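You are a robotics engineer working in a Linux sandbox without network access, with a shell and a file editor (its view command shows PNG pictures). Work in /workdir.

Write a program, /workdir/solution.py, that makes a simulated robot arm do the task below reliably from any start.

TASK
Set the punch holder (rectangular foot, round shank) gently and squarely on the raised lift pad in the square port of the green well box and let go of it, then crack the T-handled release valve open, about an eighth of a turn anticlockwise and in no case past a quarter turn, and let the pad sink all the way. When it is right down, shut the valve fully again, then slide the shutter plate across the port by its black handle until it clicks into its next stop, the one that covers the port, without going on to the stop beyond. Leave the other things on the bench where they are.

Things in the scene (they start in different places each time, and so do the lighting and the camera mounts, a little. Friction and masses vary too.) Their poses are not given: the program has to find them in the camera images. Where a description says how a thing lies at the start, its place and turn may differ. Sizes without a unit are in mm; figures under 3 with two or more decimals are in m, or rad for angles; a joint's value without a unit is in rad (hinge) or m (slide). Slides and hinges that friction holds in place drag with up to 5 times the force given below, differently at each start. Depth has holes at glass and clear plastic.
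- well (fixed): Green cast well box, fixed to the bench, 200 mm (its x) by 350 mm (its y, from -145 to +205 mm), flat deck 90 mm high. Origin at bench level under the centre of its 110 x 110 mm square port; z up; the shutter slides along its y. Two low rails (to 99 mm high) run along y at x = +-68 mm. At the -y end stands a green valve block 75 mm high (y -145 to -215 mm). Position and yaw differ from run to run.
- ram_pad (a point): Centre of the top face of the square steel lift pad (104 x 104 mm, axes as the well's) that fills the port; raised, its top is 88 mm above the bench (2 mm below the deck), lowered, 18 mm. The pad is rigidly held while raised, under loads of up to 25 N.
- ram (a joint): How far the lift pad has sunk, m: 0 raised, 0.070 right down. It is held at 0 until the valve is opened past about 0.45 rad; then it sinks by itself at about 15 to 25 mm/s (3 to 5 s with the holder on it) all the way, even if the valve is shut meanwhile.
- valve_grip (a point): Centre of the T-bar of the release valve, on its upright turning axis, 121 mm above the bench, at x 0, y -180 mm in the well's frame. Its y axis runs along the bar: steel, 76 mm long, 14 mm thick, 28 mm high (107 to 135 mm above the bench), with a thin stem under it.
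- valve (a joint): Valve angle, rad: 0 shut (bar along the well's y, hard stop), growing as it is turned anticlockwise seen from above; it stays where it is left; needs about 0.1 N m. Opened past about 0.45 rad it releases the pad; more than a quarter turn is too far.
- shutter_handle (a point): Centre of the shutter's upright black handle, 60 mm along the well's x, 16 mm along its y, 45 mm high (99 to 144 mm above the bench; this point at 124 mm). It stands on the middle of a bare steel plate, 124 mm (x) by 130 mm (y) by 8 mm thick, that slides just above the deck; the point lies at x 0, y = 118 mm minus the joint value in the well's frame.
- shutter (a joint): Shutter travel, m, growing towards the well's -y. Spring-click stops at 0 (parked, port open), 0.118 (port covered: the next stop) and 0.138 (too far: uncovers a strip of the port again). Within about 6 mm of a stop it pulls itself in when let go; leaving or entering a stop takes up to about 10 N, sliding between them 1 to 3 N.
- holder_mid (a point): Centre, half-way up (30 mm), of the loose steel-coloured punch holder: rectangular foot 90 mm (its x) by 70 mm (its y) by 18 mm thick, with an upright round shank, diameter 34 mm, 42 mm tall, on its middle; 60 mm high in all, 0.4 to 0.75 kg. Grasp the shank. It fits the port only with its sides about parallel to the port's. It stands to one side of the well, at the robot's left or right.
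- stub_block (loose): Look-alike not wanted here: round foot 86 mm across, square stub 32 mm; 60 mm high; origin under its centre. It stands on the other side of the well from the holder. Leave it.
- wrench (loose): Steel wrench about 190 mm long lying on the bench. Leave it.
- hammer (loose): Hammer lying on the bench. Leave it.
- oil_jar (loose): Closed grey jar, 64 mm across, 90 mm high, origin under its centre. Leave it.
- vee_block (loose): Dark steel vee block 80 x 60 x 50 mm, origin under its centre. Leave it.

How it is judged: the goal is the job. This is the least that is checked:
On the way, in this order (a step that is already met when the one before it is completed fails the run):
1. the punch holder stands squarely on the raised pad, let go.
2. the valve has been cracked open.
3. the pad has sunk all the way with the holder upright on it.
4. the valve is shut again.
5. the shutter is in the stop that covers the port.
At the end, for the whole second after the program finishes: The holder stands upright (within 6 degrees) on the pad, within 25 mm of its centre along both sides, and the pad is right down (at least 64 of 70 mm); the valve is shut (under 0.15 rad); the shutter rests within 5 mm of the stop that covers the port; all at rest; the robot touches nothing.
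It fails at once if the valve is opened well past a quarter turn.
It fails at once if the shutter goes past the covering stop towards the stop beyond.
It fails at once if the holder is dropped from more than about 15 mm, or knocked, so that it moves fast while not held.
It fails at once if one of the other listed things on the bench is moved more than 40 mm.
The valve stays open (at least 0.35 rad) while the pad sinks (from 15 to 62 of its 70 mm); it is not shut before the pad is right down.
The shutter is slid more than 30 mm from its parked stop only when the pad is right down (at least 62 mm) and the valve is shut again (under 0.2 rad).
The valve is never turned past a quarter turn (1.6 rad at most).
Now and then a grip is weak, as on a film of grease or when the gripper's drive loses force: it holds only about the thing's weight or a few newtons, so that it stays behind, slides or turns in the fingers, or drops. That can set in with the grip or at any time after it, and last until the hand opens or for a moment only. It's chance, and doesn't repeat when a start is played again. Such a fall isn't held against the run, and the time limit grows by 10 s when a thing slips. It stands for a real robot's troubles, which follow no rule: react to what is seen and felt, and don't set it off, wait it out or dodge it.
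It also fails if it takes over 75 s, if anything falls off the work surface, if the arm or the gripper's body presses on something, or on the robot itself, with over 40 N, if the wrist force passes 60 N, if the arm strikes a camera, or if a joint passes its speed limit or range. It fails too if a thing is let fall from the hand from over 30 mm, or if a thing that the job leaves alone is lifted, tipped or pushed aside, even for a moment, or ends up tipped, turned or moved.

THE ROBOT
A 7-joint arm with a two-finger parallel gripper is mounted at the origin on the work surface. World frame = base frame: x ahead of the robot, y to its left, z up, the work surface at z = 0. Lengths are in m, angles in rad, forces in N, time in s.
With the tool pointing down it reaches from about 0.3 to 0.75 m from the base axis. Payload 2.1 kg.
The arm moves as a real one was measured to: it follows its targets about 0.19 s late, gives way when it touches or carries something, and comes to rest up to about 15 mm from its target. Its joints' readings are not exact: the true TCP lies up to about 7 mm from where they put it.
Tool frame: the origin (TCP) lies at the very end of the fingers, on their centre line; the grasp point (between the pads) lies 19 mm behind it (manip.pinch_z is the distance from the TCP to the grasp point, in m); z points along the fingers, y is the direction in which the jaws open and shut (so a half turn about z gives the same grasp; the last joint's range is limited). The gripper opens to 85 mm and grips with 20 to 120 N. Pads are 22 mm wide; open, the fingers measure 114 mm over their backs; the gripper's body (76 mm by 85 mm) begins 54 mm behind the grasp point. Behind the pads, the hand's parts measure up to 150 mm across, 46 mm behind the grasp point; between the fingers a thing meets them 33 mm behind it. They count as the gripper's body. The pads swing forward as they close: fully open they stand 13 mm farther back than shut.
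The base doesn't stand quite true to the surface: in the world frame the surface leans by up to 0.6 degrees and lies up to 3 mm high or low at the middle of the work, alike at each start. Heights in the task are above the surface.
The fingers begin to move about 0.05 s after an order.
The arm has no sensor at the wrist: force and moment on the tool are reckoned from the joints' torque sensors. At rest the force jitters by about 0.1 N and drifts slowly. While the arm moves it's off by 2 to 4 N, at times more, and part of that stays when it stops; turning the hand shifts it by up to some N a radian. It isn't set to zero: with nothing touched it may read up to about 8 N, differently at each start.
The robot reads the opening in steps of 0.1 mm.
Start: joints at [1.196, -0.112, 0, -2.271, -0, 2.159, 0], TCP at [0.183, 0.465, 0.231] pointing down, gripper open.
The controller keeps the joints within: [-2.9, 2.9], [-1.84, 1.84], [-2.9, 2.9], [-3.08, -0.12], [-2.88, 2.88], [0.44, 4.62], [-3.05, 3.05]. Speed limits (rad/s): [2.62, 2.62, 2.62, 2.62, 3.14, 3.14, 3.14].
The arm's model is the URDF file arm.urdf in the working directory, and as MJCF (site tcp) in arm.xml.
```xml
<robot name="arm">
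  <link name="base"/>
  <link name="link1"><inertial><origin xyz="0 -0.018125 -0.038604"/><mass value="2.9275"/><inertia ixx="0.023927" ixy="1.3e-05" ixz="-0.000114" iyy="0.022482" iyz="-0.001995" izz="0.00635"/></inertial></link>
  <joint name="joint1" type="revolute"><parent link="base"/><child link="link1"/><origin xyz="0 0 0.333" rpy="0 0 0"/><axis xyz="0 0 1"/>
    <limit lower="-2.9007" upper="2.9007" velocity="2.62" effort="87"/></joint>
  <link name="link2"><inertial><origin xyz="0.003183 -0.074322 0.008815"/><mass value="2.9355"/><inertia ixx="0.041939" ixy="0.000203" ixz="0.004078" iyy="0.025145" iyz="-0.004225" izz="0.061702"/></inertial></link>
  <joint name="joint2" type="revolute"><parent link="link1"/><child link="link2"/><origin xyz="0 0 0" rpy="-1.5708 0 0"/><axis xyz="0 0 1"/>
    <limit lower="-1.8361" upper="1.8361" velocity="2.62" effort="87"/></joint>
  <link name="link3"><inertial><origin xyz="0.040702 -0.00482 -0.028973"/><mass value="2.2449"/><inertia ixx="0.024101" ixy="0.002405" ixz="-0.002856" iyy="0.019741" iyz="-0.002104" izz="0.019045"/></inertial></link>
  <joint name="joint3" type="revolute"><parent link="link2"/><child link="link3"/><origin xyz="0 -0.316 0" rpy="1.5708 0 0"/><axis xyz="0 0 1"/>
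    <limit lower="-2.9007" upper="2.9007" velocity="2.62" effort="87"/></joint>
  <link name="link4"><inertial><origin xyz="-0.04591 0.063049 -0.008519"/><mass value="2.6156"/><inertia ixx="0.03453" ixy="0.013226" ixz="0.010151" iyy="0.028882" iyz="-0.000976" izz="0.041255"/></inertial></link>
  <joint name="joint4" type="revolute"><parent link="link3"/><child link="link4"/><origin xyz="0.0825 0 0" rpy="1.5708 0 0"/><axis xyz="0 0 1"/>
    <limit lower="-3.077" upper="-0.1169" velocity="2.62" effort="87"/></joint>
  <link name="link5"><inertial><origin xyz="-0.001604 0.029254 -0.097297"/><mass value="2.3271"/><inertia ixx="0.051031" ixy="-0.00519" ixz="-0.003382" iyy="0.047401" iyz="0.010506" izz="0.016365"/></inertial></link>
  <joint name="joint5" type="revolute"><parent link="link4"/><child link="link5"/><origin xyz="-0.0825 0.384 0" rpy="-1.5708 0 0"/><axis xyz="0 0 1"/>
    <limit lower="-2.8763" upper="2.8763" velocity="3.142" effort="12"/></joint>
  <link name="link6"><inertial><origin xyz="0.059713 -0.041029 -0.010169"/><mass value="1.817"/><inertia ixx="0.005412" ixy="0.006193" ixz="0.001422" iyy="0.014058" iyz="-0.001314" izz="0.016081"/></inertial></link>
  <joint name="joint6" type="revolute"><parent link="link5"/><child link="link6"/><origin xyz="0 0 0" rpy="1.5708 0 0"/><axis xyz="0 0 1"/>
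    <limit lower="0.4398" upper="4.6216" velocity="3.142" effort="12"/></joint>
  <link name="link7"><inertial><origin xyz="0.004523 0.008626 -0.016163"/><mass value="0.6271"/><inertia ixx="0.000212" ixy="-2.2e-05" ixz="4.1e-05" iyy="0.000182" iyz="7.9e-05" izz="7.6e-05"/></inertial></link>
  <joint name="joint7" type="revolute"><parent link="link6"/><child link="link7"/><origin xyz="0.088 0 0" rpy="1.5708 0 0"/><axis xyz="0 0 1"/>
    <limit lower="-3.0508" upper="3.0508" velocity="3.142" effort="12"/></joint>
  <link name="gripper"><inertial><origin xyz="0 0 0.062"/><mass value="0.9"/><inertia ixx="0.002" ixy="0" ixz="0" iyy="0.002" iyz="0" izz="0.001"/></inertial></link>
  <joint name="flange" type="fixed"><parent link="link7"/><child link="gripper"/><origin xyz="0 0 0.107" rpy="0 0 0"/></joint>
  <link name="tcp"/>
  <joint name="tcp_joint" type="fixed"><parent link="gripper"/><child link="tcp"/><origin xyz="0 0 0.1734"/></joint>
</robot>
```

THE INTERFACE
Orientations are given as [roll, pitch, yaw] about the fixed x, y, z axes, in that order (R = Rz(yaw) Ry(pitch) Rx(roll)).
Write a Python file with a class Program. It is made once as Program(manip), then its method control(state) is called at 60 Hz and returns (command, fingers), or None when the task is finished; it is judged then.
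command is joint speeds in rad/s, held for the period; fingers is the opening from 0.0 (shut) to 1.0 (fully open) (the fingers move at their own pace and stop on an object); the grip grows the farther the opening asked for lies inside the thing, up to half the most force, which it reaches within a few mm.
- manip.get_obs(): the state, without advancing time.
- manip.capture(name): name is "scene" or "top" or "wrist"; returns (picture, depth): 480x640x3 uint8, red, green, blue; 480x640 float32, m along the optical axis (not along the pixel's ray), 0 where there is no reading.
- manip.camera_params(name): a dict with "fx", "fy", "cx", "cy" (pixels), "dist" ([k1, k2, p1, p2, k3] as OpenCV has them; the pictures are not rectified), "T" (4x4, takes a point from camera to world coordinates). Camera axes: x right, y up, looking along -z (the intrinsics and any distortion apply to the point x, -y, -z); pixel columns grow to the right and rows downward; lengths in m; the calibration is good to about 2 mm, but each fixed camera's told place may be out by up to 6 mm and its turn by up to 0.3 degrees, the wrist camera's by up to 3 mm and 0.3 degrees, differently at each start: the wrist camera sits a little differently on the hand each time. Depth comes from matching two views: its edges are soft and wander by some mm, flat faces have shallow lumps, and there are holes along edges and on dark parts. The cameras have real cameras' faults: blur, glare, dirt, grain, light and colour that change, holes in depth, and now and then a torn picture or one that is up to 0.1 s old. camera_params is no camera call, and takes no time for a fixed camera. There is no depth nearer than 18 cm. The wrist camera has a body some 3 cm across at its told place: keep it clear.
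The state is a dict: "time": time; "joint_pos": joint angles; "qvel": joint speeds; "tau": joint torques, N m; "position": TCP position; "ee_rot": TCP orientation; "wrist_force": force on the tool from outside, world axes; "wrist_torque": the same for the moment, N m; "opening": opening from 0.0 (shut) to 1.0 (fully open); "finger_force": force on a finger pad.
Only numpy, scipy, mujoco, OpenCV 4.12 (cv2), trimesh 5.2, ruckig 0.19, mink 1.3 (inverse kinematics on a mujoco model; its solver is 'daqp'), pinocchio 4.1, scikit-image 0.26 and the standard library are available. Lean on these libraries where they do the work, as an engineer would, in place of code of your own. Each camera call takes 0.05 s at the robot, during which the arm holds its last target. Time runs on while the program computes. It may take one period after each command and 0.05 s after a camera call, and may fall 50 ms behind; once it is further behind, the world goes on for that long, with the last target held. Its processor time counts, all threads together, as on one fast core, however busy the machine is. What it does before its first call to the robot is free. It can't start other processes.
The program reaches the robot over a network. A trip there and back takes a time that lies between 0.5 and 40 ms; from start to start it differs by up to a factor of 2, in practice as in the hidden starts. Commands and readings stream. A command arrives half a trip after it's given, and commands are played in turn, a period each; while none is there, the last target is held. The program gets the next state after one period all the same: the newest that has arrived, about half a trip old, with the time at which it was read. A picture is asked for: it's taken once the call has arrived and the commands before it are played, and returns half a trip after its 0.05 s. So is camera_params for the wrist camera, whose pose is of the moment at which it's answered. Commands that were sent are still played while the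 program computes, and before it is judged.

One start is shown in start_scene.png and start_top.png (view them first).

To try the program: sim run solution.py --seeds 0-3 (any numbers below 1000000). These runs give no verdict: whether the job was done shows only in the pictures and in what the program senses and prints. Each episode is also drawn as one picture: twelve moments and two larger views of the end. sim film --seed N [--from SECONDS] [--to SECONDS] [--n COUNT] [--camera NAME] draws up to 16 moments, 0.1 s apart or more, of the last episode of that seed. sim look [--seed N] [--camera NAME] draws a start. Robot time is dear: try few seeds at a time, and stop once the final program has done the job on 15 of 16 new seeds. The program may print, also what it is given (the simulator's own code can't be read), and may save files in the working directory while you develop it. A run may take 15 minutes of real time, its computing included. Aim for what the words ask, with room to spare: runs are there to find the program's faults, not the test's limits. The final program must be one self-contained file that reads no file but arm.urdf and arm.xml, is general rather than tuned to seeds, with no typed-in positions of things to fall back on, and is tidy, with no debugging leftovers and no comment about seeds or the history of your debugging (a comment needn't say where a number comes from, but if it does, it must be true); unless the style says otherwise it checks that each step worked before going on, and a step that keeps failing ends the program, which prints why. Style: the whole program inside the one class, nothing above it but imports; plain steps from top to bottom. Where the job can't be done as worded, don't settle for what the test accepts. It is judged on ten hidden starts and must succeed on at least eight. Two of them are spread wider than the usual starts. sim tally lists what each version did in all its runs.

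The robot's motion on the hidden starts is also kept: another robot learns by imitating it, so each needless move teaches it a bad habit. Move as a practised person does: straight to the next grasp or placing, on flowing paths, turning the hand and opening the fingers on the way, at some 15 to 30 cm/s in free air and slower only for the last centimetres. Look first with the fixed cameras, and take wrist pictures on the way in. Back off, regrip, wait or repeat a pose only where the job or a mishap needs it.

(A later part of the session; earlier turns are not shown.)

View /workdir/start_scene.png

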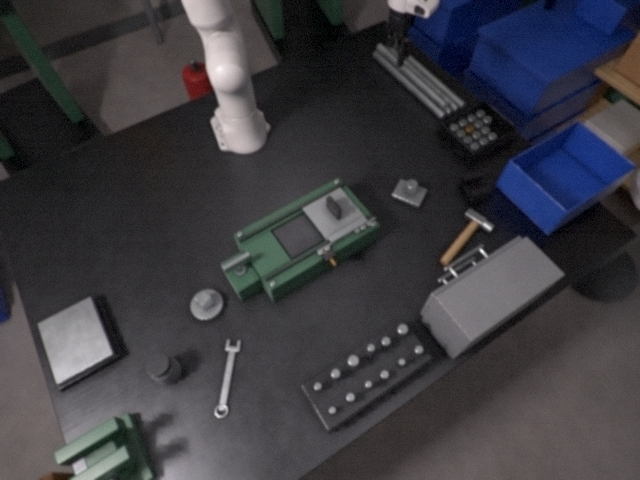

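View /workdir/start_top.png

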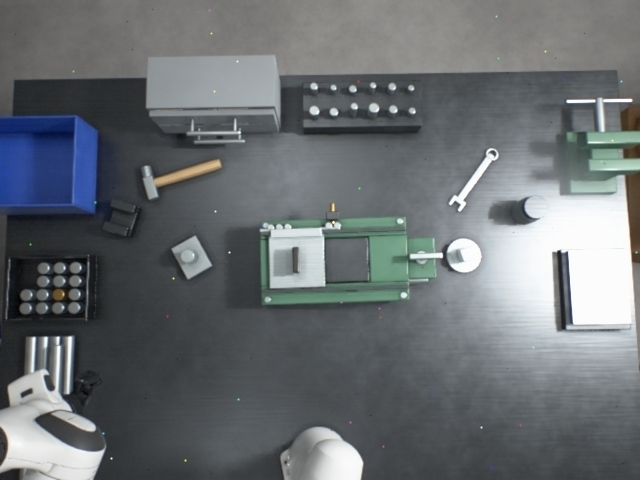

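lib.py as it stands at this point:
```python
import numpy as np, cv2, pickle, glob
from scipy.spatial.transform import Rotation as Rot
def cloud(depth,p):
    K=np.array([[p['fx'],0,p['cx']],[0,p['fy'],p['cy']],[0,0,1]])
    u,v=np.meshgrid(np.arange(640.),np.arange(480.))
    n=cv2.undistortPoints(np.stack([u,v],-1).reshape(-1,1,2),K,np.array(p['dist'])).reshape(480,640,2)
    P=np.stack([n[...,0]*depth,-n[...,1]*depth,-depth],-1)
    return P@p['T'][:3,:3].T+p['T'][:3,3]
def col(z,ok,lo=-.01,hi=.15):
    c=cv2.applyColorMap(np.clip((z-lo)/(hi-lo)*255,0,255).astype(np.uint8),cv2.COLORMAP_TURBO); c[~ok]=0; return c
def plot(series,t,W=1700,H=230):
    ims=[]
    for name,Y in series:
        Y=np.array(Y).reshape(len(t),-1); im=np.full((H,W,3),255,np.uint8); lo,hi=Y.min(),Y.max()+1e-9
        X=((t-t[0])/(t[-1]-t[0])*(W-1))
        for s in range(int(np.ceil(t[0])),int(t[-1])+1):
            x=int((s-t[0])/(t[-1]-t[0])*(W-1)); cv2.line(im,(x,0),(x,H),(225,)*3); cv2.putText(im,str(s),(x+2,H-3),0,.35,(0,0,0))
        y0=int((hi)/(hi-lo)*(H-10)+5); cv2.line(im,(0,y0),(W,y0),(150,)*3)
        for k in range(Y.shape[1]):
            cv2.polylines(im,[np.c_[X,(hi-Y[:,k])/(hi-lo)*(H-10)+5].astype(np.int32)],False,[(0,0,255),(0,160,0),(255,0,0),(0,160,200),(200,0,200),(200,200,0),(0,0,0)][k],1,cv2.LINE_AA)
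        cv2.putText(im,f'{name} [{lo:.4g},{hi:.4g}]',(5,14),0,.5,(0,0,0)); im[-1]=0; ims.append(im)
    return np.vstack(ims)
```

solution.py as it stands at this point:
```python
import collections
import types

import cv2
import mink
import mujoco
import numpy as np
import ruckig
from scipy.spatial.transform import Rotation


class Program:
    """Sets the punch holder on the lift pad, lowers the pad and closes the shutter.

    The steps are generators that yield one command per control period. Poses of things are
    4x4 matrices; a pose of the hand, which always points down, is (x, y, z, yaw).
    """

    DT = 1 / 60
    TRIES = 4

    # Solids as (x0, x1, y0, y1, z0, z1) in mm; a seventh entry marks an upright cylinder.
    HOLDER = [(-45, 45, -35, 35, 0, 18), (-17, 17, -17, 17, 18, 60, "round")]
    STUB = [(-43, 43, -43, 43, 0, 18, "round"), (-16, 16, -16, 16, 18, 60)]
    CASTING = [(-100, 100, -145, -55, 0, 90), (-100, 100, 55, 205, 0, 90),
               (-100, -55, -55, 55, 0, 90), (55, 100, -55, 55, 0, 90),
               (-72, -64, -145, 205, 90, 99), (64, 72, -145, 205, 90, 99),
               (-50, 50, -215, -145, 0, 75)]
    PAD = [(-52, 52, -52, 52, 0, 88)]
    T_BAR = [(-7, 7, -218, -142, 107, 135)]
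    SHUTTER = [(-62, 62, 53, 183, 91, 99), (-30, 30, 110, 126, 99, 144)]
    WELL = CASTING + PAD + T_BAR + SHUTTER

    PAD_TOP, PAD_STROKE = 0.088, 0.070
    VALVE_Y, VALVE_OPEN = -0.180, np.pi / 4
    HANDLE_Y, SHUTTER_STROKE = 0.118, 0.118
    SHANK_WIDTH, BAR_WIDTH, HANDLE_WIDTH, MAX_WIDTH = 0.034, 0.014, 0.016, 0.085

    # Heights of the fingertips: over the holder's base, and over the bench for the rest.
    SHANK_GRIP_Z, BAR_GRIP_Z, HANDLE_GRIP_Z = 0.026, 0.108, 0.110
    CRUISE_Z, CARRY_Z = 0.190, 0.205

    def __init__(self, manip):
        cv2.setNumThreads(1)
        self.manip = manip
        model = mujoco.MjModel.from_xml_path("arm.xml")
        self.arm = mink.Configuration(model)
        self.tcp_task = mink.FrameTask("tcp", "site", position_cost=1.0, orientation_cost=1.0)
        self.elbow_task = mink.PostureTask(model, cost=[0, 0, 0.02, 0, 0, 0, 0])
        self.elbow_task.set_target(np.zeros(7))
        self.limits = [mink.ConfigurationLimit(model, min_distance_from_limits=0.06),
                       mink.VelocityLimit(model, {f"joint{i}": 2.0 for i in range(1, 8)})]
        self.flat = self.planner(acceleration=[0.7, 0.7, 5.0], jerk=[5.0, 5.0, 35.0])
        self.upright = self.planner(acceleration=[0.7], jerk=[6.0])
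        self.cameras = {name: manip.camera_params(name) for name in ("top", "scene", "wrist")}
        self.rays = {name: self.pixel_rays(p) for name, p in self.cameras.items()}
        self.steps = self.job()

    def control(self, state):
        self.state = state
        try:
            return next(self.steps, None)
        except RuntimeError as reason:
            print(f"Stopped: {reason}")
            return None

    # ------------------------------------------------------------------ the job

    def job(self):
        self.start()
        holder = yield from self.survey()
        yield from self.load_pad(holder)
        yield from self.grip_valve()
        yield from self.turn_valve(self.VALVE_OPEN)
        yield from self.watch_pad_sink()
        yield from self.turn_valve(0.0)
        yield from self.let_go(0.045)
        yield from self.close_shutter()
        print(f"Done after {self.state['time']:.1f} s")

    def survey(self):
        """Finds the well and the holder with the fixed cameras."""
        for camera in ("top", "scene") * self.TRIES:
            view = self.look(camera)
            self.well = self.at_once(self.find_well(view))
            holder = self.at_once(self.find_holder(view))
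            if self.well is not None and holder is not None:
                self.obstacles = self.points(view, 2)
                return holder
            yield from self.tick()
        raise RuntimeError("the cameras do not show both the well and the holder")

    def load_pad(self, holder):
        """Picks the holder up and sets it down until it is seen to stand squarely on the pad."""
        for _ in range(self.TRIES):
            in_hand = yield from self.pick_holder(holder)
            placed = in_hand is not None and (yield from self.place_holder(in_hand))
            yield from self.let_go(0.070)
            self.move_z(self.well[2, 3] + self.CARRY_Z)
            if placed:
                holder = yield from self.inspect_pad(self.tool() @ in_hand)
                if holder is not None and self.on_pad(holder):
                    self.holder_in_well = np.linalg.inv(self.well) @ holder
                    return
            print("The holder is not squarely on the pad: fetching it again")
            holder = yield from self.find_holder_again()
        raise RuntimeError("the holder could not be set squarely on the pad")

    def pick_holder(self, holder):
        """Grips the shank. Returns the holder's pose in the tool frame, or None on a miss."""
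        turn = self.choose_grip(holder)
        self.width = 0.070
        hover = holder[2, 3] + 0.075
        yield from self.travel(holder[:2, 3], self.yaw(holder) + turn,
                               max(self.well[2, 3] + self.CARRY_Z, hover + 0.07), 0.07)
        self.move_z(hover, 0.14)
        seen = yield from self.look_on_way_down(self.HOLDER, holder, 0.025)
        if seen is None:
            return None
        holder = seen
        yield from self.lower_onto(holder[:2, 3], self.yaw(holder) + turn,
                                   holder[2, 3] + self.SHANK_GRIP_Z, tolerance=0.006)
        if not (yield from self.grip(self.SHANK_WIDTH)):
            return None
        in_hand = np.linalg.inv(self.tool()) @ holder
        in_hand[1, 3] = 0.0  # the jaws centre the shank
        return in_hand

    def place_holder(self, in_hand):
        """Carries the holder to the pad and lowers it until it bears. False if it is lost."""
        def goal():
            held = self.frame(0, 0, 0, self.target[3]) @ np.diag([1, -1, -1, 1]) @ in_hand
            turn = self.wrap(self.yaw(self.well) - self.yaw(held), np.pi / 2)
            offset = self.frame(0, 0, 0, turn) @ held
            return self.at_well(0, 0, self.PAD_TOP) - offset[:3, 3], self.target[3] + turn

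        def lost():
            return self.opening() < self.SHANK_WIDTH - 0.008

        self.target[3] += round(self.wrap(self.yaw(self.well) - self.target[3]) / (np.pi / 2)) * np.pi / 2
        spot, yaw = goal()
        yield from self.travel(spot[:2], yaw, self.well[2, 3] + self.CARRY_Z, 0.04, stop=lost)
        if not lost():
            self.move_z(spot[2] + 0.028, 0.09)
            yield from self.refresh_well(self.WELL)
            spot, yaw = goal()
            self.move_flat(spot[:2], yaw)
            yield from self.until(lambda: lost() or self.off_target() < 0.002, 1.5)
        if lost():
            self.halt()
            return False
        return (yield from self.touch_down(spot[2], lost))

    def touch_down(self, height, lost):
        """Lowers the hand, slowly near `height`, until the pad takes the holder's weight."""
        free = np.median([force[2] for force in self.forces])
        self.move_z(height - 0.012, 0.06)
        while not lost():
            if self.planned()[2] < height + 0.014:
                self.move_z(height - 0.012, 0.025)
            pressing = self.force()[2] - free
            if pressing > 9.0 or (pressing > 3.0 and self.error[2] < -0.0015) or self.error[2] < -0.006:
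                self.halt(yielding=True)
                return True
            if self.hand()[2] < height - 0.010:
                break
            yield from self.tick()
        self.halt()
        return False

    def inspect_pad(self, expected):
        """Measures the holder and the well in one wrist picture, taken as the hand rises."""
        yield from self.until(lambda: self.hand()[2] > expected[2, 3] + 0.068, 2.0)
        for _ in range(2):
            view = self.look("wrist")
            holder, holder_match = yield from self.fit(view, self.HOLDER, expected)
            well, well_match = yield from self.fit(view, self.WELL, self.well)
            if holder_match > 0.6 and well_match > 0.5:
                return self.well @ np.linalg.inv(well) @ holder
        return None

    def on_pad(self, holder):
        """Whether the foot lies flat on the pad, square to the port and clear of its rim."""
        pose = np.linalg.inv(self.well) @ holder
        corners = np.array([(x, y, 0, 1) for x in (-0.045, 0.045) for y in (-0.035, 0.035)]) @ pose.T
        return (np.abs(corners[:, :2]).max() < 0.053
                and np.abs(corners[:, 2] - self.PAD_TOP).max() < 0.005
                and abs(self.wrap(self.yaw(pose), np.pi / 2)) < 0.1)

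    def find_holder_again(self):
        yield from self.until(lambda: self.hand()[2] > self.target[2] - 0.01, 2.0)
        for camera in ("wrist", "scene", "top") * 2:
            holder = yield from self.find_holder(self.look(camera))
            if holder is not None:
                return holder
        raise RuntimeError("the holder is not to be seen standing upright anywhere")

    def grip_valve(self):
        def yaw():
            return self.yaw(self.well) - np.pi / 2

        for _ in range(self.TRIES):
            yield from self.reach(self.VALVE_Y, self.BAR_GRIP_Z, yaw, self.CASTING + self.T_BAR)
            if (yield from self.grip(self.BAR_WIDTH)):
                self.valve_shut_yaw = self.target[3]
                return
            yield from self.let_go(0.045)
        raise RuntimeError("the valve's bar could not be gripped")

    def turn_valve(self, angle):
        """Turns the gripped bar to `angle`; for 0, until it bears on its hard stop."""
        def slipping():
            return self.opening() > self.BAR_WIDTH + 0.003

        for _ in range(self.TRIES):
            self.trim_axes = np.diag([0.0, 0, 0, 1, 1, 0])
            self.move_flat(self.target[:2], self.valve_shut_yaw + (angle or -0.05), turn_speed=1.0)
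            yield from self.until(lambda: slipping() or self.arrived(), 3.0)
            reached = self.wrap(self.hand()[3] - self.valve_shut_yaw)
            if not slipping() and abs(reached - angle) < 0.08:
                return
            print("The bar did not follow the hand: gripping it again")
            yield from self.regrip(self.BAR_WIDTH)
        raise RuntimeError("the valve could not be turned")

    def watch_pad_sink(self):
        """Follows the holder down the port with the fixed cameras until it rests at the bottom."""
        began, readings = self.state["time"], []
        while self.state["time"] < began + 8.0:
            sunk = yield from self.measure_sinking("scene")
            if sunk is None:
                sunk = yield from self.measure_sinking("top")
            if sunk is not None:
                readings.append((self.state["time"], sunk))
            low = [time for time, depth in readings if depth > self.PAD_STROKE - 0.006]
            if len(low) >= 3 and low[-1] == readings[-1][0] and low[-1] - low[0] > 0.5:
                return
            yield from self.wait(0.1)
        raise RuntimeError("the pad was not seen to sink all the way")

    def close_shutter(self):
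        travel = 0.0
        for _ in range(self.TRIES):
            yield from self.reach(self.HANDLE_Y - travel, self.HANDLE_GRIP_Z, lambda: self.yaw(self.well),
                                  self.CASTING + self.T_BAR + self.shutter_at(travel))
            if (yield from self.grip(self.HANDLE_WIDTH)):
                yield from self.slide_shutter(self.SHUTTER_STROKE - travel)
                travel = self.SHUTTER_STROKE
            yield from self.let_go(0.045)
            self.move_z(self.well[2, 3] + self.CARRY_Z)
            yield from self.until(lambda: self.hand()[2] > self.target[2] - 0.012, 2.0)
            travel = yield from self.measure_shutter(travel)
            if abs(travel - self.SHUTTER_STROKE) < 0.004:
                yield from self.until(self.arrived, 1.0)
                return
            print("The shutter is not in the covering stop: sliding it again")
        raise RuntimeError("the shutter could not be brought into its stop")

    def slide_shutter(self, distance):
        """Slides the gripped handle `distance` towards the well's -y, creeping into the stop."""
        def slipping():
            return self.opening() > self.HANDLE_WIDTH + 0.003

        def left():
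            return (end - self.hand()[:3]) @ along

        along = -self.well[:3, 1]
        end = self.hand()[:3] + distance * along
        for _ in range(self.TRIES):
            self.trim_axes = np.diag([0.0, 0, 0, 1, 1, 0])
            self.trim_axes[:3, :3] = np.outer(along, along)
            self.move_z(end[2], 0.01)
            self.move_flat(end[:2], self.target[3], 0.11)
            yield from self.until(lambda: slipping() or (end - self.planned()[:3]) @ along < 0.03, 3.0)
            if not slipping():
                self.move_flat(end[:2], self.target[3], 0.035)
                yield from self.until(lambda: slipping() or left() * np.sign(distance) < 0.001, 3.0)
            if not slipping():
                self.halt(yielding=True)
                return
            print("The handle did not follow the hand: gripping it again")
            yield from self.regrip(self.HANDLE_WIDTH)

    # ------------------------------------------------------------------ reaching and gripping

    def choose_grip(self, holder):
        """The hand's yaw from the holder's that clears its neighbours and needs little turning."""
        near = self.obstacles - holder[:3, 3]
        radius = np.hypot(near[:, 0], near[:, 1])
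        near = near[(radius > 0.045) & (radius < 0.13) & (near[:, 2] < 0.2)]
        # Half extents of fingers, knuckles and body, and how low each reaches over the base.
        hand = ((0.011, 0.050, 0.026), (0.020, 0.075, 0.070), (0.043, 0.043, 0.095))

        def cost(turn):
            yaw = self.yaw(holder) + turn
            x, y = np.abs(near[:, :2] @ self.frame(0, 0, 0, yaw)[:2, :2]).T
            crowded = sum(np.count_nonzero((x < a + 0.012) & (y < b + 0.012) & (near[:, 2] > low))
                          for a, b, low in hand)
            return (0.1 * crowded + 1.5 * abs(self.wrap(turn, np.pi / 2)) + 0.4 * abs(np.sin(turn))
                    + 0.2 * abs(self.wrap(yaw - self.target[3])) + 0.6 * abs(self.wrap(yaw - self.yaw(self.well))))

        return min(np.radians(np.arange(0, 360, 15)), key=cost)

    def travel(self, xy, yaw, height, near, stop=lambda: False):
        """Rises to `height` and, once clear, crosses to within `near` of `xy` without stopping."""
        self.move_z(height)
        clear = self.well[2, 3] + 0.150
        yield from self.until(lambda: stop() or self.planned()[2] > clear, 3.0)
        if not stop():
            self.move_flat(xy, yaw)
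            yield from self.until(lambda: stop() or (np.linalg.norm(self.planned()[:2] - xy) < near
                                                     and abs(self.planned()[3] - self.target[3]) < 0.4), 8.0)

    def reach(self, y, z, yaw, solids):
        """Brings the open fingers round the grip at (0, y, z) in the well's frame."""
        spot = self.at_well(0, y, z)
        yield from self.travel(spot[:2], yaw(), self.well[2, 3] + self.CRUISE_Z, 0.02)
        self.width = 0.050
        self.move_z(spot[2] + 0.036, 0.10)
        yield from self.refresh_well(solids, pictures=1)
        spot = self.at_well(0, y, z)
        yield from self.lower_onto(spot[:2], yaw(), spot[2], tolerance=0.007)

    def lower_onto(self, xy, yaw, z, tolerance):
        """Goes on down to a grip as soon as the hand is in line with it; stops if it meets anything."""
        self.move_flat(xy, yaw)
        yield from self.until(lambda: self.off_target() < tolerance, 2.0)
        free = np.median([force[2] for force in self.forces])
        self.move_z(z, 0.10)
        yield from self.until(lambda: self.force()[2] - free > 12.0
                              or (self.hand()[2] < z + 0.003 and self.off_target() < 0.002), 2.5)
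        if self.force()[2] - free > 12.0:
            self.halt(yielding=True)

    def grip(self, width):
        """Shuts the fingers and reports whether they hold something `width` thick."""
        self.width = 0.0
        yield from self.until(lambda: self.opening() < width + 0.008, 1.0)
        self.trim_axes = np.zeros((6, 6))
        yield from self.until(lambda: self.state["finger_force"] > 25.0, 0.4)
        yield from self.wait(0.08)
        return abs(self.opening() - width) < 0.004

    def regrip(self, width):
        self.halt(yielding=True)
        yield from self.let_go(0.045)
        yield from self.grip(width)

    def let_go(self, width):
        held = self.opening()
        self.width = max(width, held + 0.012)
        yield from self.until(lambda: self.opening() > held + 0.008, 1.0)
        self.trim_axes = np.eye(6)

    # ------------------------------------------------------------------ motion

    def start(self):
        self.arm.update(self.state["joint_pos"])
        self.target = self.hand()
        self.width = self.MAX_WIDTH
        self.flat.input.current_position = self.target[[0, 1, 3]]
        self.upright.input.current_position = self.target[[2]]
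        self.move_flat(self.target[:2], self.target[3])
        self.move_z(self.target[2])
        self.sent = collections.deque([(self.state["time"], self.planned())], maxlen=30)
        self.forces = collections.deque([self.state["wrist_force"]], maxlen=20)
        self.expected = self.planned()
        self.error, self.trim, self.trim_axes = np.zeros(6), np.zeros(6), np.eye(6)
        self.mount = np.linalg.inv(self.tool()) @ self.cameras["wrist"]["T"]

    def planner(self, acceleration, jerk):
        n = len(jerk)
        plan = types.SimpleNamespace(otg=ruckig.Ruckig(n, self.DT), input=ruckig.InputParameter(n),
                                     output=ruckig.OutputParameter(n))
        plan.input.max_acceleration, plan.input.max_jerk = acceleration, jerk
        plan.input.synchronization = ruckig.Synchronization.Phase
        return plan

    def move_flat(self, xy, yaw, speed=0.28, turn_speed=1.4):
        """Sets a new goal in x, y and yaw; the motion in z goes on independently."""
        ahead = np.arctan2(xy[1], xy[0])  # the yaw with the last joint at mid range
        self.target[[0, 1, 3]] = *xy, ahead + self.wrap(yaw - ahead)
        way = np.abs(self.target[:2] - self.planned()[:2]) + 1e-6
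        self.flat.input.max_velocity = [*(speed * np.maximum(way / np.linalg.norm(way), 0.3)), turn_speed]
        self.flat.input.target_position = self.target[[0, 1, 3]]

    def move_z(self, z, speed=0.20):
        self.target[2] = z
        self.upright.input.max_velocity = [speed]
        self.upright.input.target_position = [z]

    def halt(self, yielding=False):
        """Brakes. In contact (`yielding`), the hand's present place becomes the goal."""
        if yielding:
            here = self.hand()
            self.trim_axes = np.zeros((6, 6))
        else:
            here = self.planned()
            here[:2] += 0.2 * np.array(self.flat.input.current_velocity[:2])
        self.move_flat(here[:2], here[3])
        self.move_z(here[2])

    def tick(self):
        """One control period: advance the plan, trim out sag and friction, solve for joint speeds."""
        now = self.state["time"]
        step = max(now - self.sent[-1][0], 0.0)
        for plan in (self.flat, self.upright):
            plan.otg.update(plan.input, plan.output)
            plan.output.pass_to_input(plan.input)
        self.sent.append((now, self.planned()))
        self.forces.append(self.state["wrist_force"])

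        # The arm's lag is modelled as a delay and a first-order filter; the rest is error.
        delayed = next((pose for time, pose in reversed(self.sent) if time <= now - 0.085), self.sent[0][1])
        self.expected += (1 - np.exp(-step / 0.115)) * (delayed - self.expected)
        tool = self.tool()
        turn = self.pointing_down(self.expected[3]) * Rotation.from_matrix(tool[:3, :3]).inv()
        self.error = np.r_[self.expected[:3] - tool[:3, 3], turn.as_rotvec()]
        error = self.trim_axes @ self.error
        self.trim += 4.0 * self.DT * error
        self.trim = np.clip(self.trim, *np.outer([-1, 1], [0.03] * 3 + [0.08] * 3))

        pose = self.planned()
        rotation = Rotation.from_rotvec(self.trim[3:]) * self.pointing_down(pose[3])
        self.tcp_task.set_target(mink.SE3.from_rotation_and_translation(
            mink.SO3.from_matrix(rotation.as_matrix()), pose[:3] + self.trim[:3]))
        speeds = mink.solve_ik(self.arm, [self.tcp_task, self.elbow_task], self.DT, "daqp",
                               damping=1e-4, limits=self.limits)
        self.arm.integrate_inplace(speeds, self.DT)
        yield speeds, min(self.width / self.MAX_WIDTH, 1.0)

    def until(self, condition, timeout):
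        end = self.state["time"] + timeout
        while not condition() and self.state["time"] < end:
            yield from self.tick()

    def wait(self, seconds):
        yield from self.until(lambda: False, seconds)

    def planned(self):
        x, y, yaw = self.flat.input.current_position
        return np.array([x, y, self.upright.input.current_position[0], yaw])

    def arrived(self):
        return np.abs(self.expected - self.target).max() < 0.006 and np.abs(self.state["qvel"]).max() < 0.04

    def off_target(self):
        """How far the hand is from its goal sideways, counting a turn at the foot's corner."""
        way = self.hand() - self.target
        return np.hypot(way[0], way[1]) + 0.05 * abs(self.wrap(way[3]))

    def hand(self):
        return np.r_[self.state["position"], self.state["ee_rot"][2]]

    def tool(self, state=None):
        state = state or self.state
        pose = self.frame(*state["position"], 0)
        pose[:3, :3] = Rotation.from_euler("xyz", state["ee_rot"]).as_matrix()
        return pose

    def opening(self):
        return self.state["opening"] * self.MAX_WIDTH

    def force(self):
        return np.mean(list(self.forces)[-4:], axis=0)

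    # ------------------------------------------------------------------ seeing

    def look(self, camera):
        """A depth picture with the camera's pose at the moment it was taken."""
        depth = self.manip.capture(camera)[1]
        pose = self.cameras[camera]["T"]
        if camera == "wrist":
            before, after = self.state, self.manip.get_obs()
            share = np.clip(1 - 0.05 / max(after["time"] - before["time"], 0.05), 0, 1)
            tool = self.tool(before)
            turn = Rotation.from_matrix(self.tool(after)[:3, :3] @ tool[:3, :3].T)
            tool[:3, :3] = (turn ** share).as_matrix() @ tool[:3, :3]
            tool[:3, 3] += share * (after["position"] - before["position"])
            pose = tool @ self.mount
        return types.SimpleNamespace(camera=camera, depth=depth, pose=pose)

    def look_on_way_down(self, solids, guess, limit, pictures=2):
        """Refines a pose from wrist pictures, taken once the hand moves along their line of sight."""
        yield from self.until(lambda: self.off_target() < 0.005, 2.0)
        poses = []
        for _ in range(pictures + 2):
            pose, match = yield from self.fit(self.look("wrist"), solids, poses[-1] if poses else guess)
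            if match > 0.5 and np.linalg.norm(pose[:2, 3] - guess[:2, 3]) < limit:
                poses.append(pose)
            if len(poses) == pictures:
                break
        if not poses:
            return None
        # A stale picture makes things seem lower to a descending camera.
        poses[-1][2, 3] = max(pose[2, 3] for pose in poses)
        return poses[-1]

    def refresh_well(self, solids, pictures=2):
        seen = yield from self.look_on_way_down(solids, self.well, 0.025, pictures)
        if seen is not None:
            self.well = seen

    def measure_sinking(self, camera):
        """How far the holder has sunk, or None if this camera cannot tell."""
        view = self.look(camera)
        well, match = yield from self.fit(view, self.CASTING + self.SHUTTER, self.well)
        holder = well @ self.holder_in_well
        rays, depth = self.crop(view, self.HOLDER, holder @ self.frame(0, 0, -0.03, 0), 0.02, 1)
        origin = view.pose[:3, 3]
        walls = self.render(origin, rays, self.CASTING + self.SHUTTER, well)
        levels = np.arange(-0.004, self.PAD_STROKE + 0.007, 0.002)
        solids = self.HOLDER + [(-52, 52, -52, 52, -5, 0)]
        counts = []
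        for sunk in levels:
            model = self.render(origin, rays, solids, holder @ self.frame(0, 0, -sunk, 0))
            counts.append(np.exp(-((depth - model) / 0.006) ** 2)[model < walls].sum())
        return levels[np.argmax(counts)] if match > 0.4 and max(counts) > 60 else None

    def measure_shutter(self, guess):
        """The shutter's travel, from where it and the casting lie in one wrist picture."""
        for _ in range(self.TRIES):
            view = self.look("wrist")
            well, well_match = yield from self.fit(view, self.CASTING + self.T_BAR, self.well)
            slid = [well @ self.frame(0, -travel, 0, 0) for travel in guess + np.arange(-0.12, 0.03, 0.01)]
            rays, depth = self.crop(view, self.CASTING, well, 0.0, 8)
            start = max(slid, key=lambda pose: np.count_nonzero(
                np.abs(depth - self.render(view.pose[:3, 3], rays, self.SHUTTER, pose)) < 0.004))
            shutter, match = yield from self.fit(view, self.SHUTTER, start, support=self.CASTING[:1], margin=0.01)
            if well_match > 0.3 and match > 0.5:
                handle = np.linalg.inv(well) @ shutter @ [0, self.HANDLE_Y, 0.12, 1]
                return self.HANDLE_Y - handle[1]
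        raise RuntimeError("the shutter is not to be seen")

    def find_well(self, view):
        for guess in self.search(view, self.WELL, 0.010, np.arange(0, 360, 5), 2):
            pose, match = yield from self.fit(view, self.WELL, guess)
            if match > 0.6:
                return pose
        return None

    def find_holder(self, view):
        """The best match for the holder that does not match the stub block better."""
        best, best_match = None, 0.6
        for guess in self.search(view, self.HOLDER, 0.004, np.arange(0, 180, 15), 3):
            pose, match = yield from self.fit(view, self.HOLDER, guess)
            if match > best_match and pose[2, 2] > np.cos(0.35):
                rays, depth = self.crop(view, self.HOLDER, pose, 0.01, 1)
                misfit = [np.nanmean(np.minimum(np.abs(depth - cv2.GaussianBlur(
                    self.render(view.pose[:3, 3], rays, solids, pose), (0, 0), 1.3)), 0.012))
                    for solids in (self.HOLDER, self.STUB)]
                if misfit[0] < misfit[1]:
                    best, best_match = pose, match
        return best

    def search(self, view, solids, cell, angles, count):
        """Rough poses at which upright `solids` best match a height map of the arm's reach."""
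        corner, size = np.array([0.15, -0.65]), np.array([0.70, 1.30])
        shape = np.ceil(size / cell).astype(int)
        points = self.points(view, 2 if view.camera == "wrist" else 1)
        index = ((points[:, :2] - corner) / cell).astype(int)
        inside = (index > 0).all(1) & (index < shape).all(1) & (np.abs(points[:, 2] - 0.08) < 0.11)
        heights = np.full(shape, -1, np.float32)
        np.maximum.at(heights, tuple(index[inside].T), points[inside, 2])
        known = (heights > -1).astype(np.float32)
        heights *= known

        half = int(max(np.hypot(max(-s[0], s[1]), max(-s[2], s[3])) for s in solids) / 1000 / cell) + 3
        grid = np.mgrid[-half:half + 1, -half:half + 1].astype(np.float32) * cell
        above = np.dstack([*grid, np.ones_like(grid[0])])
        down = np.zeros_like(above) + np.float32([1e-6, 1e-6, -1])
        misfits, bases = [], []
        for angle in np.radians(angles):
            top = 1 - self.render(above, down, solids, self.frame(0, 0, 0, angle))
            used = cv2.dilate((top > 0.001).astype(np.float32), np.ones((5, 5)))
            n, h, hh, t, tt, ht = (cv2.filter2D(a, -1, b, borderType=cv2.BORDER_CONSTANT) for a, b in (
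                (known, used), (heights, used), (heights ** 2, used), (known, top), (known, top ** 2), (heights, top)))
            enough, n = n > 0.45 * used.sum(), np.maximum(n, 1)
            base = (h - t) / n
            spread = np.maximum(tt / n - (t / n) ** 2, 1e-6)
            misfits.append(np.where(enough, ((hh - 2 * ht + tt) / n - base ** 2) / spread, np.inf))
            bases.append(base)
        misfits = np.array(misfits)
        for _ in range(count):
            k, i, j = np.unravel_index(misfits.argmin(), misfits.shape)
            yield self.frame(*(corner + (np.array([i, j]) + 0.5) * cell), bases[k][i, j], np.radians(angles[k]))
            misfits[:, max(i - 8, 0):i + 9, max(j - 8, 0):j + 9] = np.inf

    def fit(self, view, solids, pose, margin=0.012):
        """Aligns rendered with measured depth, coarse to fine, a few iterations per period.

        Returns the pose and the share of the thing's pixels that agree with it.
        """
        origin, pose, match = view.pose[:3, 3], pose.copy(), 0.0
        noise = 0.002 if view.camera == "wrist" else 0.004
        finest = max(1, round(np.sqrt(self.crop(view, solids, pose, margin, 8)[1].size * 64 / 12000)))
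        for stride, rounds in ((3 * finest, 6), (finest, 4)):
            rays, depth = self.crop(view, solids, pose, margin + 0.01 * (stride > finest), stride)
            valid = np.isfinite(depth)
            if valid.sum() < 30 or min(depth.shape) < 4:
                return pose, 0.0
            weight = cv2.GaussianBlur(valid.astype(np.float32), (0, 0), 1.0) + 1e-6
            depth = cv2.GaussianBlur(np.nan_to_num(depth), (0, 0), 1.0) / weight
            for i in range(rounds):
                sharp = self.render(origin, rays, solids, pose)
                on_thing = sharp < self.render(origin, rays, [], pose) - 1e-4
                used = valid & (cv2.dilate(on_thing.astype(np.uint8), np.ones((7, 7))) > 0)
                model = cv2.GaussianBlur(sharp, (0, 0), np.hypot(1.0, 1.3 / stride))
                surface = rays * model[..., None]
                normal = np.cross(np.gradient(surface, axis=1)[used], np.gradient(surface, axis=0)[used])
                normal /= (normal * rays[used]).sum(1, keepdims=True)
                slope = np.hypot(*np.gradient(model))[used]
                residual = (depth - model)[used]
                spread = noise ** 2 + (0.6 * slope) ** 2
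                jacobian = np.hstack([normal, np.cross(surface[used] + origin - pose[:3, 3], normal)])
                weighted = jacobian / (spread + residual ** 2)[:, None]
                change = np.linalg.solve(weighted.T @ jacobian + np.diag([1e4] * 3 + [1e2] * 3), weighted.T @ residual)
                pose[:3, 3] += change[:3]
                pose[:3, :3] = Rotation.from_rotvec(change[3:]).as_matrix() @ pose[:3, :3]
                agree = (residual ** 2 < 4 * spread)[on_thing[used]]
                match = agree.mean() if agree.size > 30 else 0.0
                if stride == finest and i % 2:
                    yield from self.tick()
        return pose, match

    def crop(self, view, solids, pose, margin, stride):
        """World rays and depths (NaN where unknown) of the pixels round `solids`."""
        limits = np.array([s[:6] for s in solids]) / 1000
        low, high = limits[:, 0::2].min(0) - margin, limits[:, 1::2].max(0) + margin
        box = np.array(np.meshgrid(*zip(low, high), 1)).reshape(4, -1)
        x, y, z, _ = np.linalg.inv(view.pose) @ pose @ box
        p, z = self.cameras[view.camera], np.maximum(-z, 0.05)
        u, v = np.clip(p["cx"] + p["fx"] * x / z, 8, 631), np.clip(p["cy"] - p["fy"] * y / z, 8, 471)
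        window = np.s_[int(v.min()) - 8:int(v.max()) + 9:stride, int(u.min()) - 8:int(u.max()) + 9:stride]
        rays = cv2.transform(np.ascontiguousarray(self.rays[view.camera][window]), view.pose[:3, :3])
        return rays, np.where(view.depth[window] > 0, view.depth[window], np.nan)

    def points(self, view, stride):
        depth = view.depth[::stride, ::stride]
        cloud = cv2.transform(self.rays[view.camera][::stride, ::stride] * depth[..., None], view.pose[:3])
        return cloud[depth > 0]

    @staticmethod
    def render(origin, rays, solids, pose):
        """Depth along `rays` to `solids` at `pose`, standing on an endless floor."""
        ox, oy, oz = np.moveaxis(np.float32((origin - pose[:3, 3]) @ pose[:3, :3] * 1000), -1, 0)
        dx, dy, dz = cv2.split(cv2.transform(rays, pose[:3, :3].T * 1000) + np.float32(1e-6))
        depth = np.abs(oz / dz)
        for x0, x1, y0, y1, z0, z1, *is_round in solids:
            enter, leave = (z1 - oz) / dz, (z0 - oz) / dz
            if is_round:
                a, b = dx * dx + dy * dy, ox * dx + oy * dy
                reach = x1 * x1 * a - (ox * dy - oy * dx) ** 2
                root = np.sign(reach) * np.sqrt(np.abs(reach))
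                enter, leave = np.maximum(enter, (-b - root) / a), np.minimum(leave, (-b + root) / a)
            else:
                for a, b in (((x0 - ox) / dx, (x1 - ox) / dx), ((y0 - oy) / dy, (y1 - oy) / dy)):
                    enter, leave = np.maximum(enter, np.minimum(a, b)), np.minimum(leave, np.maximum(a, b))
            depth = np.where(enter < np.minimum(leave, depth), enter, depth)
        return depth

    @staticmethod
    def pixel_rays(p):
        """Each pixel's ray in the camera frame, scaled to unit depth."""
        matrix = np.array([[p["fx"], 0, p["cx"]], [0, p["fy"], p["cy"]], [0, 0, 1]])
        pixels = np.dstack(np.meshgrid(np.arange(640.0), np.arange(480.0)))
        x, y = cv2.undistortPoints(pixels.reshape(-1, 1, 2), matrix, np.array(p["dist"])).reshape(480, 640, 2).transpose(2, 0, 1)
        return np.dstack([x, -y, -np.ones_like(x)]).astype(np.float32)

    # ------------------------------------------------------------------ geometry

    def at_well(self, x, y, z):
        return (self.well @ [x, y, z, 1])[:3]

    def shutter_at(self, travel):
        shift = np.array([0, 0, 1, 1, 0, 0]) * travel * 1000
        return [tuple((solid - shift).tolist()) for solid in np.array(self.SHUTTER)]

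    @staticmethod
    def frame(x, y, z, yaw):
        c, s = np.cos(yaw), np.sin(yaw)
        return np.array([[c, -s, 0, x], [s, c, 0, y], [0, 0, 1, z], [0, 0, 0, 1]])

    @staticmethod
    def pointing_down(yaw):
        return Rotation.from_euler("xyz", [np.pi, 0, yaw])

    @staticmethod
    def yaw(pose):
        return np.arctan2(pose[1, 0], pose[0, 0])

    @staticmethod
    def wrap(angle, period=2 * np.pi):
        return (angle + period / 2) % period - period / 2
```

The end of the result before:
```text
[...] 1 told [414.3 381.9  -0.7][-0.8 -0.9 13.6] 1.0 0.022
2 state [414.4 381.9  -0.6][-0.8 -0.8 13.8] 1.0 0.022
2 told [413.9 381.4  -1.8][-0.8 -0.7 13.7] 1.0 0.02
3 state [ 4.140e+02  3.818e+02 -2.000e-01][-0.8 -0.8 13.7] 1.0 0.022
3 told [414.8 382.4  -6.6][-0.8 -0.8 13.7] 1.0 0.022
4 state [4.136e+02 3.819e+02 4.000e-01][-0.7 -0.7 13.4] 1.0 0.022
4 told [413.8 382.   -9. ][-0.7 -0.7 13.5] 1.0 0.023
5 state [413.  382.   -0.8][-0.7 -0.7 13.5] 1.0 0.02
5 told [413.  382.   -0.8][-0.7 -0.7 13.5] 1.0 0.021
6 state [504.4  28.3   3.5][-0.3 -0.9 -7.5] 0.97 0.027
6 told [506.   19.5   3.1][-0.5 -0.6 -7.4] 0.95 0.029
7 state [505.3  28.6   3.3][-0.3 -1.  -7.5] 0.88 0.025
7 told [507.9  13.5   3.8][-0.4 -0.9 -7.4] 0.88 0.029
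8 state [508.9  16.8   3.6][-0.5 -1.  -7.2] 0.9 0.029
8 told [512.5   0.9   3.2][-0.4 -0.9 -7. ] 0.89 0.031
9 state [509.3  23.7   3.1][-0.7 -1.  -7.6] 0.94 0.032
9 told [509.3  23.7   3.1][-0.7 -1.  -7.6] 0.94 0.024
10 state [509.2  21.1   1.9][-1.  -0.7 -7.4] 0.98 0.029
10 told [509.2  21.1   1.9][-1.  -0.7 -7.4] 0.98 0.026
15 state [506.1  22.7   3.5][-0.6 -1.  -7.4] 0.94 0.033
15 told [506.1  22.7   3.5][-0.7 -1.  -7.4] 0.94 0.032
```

```bash
cd /workdir; cat > ed.py <<'E'
import re
s=open('solution.py').read()
def rep(a,b,n=1):
    global s
    assert s.count(a)>=1,a
    s=s.replace(a,b)
def body(name,new):
    global s
    m=re.search(r'    def %s\(.*?(?=\n    (def |@|# -----))'%name,s,re.S); assert m,name
    s=s[:m.start()]+new.strip('\n')+'\n'+s[m.end():]
def save(): open('solution.py','w').write(s)
E
cat > e1.py <<'E'
exec(open('ed.py').read())
rep('import ruckig\n','import ruckig\nfrom scipy import fft\n')
rep('self.at_once(self.find_well(view))','yield from self.find_well(view)')
rep('self.at_once(self.find_holder(view))','yield from self.find_holder(view)')
rep('''                return holder
            yield from self.tick()
''','''                return holder
''')
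rep('''holder, 0.025)
        if seen is None:
            return None
''','''holder)
        if seen is None:
            return None
        self.well[:3, 3] += seen[:3, 3] - holder[:3, 3] if self.surveyed else 0
        self.surveyed = False
''')
rep('''        self.well[:3, 3] += seen[:3, 3] - holder[:3, 3] if self.surveyed else 0
        self.surveyed = False
''','''        if self.fixed_camera_offset:  # the fixed camera is out by much the same at the well
            self.well[:3, 3] += seen[:3, 3] - holder[:3, 3]
            self.fixed_camera_offset = False
''')
rep('''                self.obstacles = self.points(view, 2)
''','''                self.obstacles = self.points(view, 2)
                self.fixed_camera_offset = True
''')
rep('guess, limit, pictures=2','guess, pictures=2');rep('< limit:','< 0.04:');rep('self.well, 0.025, pictures','self.well, pictures')
body('measure_sinking','''
    def measure_sinking(self, camera):
        """How far the holder has sunk, or None if this camera cannot tell."""
        view = self.look(camera)
        well, match = yield from self.fit(view, self.CASTING + self.SHUTTER, self.well)
        levels = np.arange(-0.004, self.PAD_STROKE + 0.007, 0.002)
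        poses = [well @ self.frame(0, 0, -sunk, 0) @ self.holder_in_well for sunk in levels]
        window = self.crop(view, [(-45, 45, -45, 45, 20, 150)], well, 0.0, 1)
        best, pixels = self.likeliest(view, window, well, self.HOLDER, poses)
        return levels[best] if match > 0.4 and pixels > 60 else None
''')
body('measure_shutter','''
    def measure_shutter(self):
        """The shutter's travel, from where it and the casting lie in one wrist picture."""
        travels = np.arange(-0.004, 0.145, 0.001)
        for _ in range(self.TRIES):
            view = self.look("wrist")
            well, match = yield from self.fit(view, self.CASTING + self.T_BAR, self.well)
            poses = [well @ self.frame(0, -travel, 0, 0) for travel in travels]
            window = self.crop(view, [(-25, 25, -100, 190, 99, 144)], well, 0.0, 4)
            best, pixels = self.likeliest(view, window, well, self.SHUTTER, poses)
            if match > 0.3 and pixels > 150:
                return travels[best]
        raise RuntimeError("the shutter is not to be seen")

    def likeliest(self, view, window, well, solids, poses):
        """Which of `poses` of a moving part of the well agrees best, and on how many of its pixels."""
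        (rays, depth), origin = window, view.pose[:3, 3]
        casting = self.render(origin, rays, self.CASTING, well)
        tolerance = 2 * self.DEPTH_NOISE[view.camera]
        models = np.array([self.render(origin, rays, solids, pose) for pose in poses])
        agree = np.nan_to_num(np.exp(-((depth - np.minimum(models, casting)) / tolerance) ** 2))
        best = agree.sum(axis=(1, 2)).argmax()
        return best, agree[best][models[best] < casting - 1e-4].sum()
''')
rep('self.measure_shutter(travel)','self.measure_shutter()')
rep('''                travel = self.SHUTTER_STROKE
''','')
rep('noise = 0.002 if view.camera == "wrist" else 0.004','noise = self.DEPTH_NOISE[view.camera]')
rep('    TRIES = 4\n','    TRIES = 4\n    DEPTH_NOISE = {"wrist": 0.002, "top": 0.004, "scene": 0.004}\n')
a=s.index('        misfits, bases = [], []'); b=s.index('            enough, n =')
s=s[:a]+'''        padded = [fft.next_fast_len(int(n) + 2 * half, real=True) for n in shape]
        maps = fft.rfft2([known, heights, heights ** 2], padded)
        misfits, bases = [], []
        for angle in np.radians(angles):
            top = 1 - self.render(above, down, solids, self.frame(0, 0, 0, angle))
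            used = cv2.dilate((top > 0.001).astype(np.float32), np.ones((5, 5)))
            kernels = fft.rfft2(np.array([used, top, top ** 2])[:, ::-1, ::-1], padded)
            sums = fft.irfft2(maps[[0, 1, 2, 0, 0, 1]] * kernels[[0, 0, 0, 1, 2, 1]], padded)
            n, h, hh, t, tt, ht = sums[:, half:half + shape[0], half:half + shape[1]]
'''+s[b:]
rep('self.WELL, 0.010, np.arange(0, 360, 5), 2','self.WELL, 0.012, np.arange(0, 360, 6), 2')
rep('''        error = self.trim_axes @ self.error
        self.trim += 4.0 * self.DT * error
''','''        self.trim += self.DT * (4.0 * self.trim_axes @ self.error - 10.0 * (np.eye(6) - self.trim_axes) @ self.trim)
''')
save()
E
python e1.py; python off.py | head -12
cat > mkdev.py <<'E'
import sys
s=open('solution.py').read().replace('class Program:','class Base:')
s+='''

import pickle, os, time
class Program(Base):
    def __init__(s, m):
        super().__init__(m); s.L=[]; s.pics=[]; s.ev=[]
        for n in 'survey pick_holder place_holder touch_down inspect_pad find_holder_again grip_valve turn_valve watch_pad_sink close_shutter slide_shutter lower_onto grip regrip let_go measure_sinking measure_shutter look_on_way_down fit'.split():
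            setattr(s,n,s.wrapg(n,getattr(s,n)))
    def fmt(s,r):
        if isinstance(r,tuple): return ' '.join(s.fmt(x) for x in r)
        if isinstance(r,np.ndarray) and r.shape==(4,4): return ' '.join('%.1f'%x for x in np.r_[r[:3,3]*1e3,np.degrees(Rotation.from_matrix(r[:3,:3]).as_euler('xyz'))])
        return '%.3f'%r if isinstance(r,float) else str(r)
    def wrapg(s,n,f):
        def g(*a,**k):
            t=s.state['time']; r=yield from f(*a,**k)
            s.ev.append('%.2f-%.2f %s %s | %s op %.1f'%(t,s.state['time'],n,s.fmt(r),(s.hand()*[1e3,1e3,1e3,57.3]).round(1),s.opening()*1e3)); return r
        return g
    def look(s,c):
        im=s.manip.capture(c); m=s.manip
        s.manip=types.SimpleNamespace(capture=lambda c:im,get_obs=m.get_obs)
        v=super().look(c); s.manip=m
        s.pics.append((s.state['time'],c,im[0],v.depth,v.pose)); return v
    def control(s,st):
        t=time.process_time(); r=super().control(st)
        s.L.append((st,s.planned(),s.error.copy(),s.trim.copy(),s.width,time.process_time()-t))
        if hasattr(s,'inject'): r=s.inject(st,r)
        if r is None:
            if hasattr(s,'holder_in_well'): print('placed',s.fmt(s.holder_in_well))
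            f=f'data/r{os.getpid()}.pkl'; print(f); pickle.dump((s.L,s.pics,s.ev,s.cameras),open(f,'wb'))
        return r
'''
if len(sys.argv)>1: s+=open(sys.argv[1]).read()
open('dev.py','w').write(s)
E
cat > show.py <<'E'
from lib import *
import sys
L,pics,ev,cams=pickle.load(open(sys.argv[1],'rb'))
print('\n'.join(e for e in ev if len(sys.argv)>2 or ' fit ' not in e))
t=np.array([l[0]['time'] for l in L]);g=lambda k:np.array([l[0][k] for l in L]);c=lambda i:np.array([l[i] for l in L])
p=g('position'); v=np.gradient(p,t+np.arange(len(t))*1e-6,axis=0)
cv2.imwrite('m.png',plot([('z',np.c_[p[:,2],c(1)[:,2]]),('speed',np.c_[np.linalg.norm(v[:,:2],axis=1),abs(v[:,2]),abs(g('qvel')[:,6])*.1]),('err',c(2)[:,:3]*1e3),('roterr',c(2)[:,3:]),('trim',c(3)[:,:3]*1e3),('F',g('wrist_force')),('Mz',g('wrist_torque')[:,2]),('open,ff',np.c_[g('opening')*85,g('finger_force')])],t,W=1900,H=200))
I=[cv2.putText(cv2.resize(p[2][...,::-1],(480,360)),'%.2f'%p[0],(5,20),0,.7,(0,255,255),2) for p in pics if p[1]=='wrist']+[cv2.resize([p for p in pics if p[1]!='wrist'][-1][2][...,::-1],(480,360))]
I+=[I[0]*0]*(-len(I)%4); cv2.imwrite('m2.png',np.vstack([np.hstack(I[i:i+4]) for i in range(0,len(I),4)]))
E
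python mkdev.py; sim run dev.py --seeds 1
```

```text
data/p0_1374.pkl
  top [518.6  81.7   3.9][-0.4 -0.2 -9.6] [485.1 408.4   0.6][ -0.2  -0.3 169.8] 0.187 0.151 [np.float64(1.0), np.float64(0.89), np.float64(0.47)] 0.99
  top [518.7  82.2   4.2][-0.4 -0.2 -9.6] [483.9 408.7   0.8][ -0.3  -0.5 167.2] 0.196 0.178 [np.float64(1.0), np.float64(0.92), np.float64(0.46)] 0.99
  scene [509.9  87.5  -2.7][-0.1 -0.5 -9.7] [476.6 417.4  -5.3][-1.000e-01  2.000e-01  1.704e+02] 0.181 0.149 [np.float64(1.0), np.float64(0.88), np.float64(0.5)] 0.97
  scene [510.   87.6  -2.8][-0.1 -0.2 -9.6] [476.7 416.2  -4.5][  0.8   1.3 171.1] 0.201 0.202 [np.float64(1.0), np.float64(0.89), np.float64(0.51)] 0.97
data/p1_1375.pkl
  top [450.7   6.5   0.7][-0.7  0.1 -7.7] [ 560.  -333.6    2.7][ 0.1  1.2 37.1] 0.179 0.15 [np.float64(1.0), np.float64(0.89), np.float64(0.37)] 0.99
  top [450.6   6.8   0.9][-0.7  0.3 -7.7] [ 558.8 -333.6    4.2][ 0.7 -0.3 35.2] 0.185 0.15 [np.float64(1.0), np.float64(0.93), np.float64(0.46)] 0.99
  scene [450.3  11.2  -2.7][-0.5 -0.5 -7. ] [ 557.6 -330.8    0.8][-1.3  1.4 37.2] 0.259 0.184 [np.float64(1.0), np.float64(0.93), np.float64(0.5)] 0.98
  scene [450.3  10.5  -2.4][-0.5 -0.5 -7.3] [ 558.4 -329.5    1.6][-1.5  1.2 36. ] 0.24 0.146 [np.float64(1.0), np.float64(0.91), np.float64(0.46)] 0.98
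data/p2_1371.pkl
  top [494.4  35.7  -0.9][-0.2  0.2 -6.8] [398.8 388.9  -2.6][-0.8  0.4 11.8] 0.21 0.184 [np.float64(1.0), np.float64(0.89), np.float64(0.46)] 0.99
seed 1: ran (29.63 s, 0.2 s of it while the program computed)
  peaks (forces smoothed over 0.04 s; joint_speed as a share of its limit): {'wrist_N': 12.07, 'joint_speed': 0.36}
  printed:
    Done after 28.3 s
    placed -0.9 2.0 87.3 -0.0 0.2 1.0
    data/r5877.pkl
seed 1 drawn, picture: /workdir/pics/film_8_1.png
1 run
```

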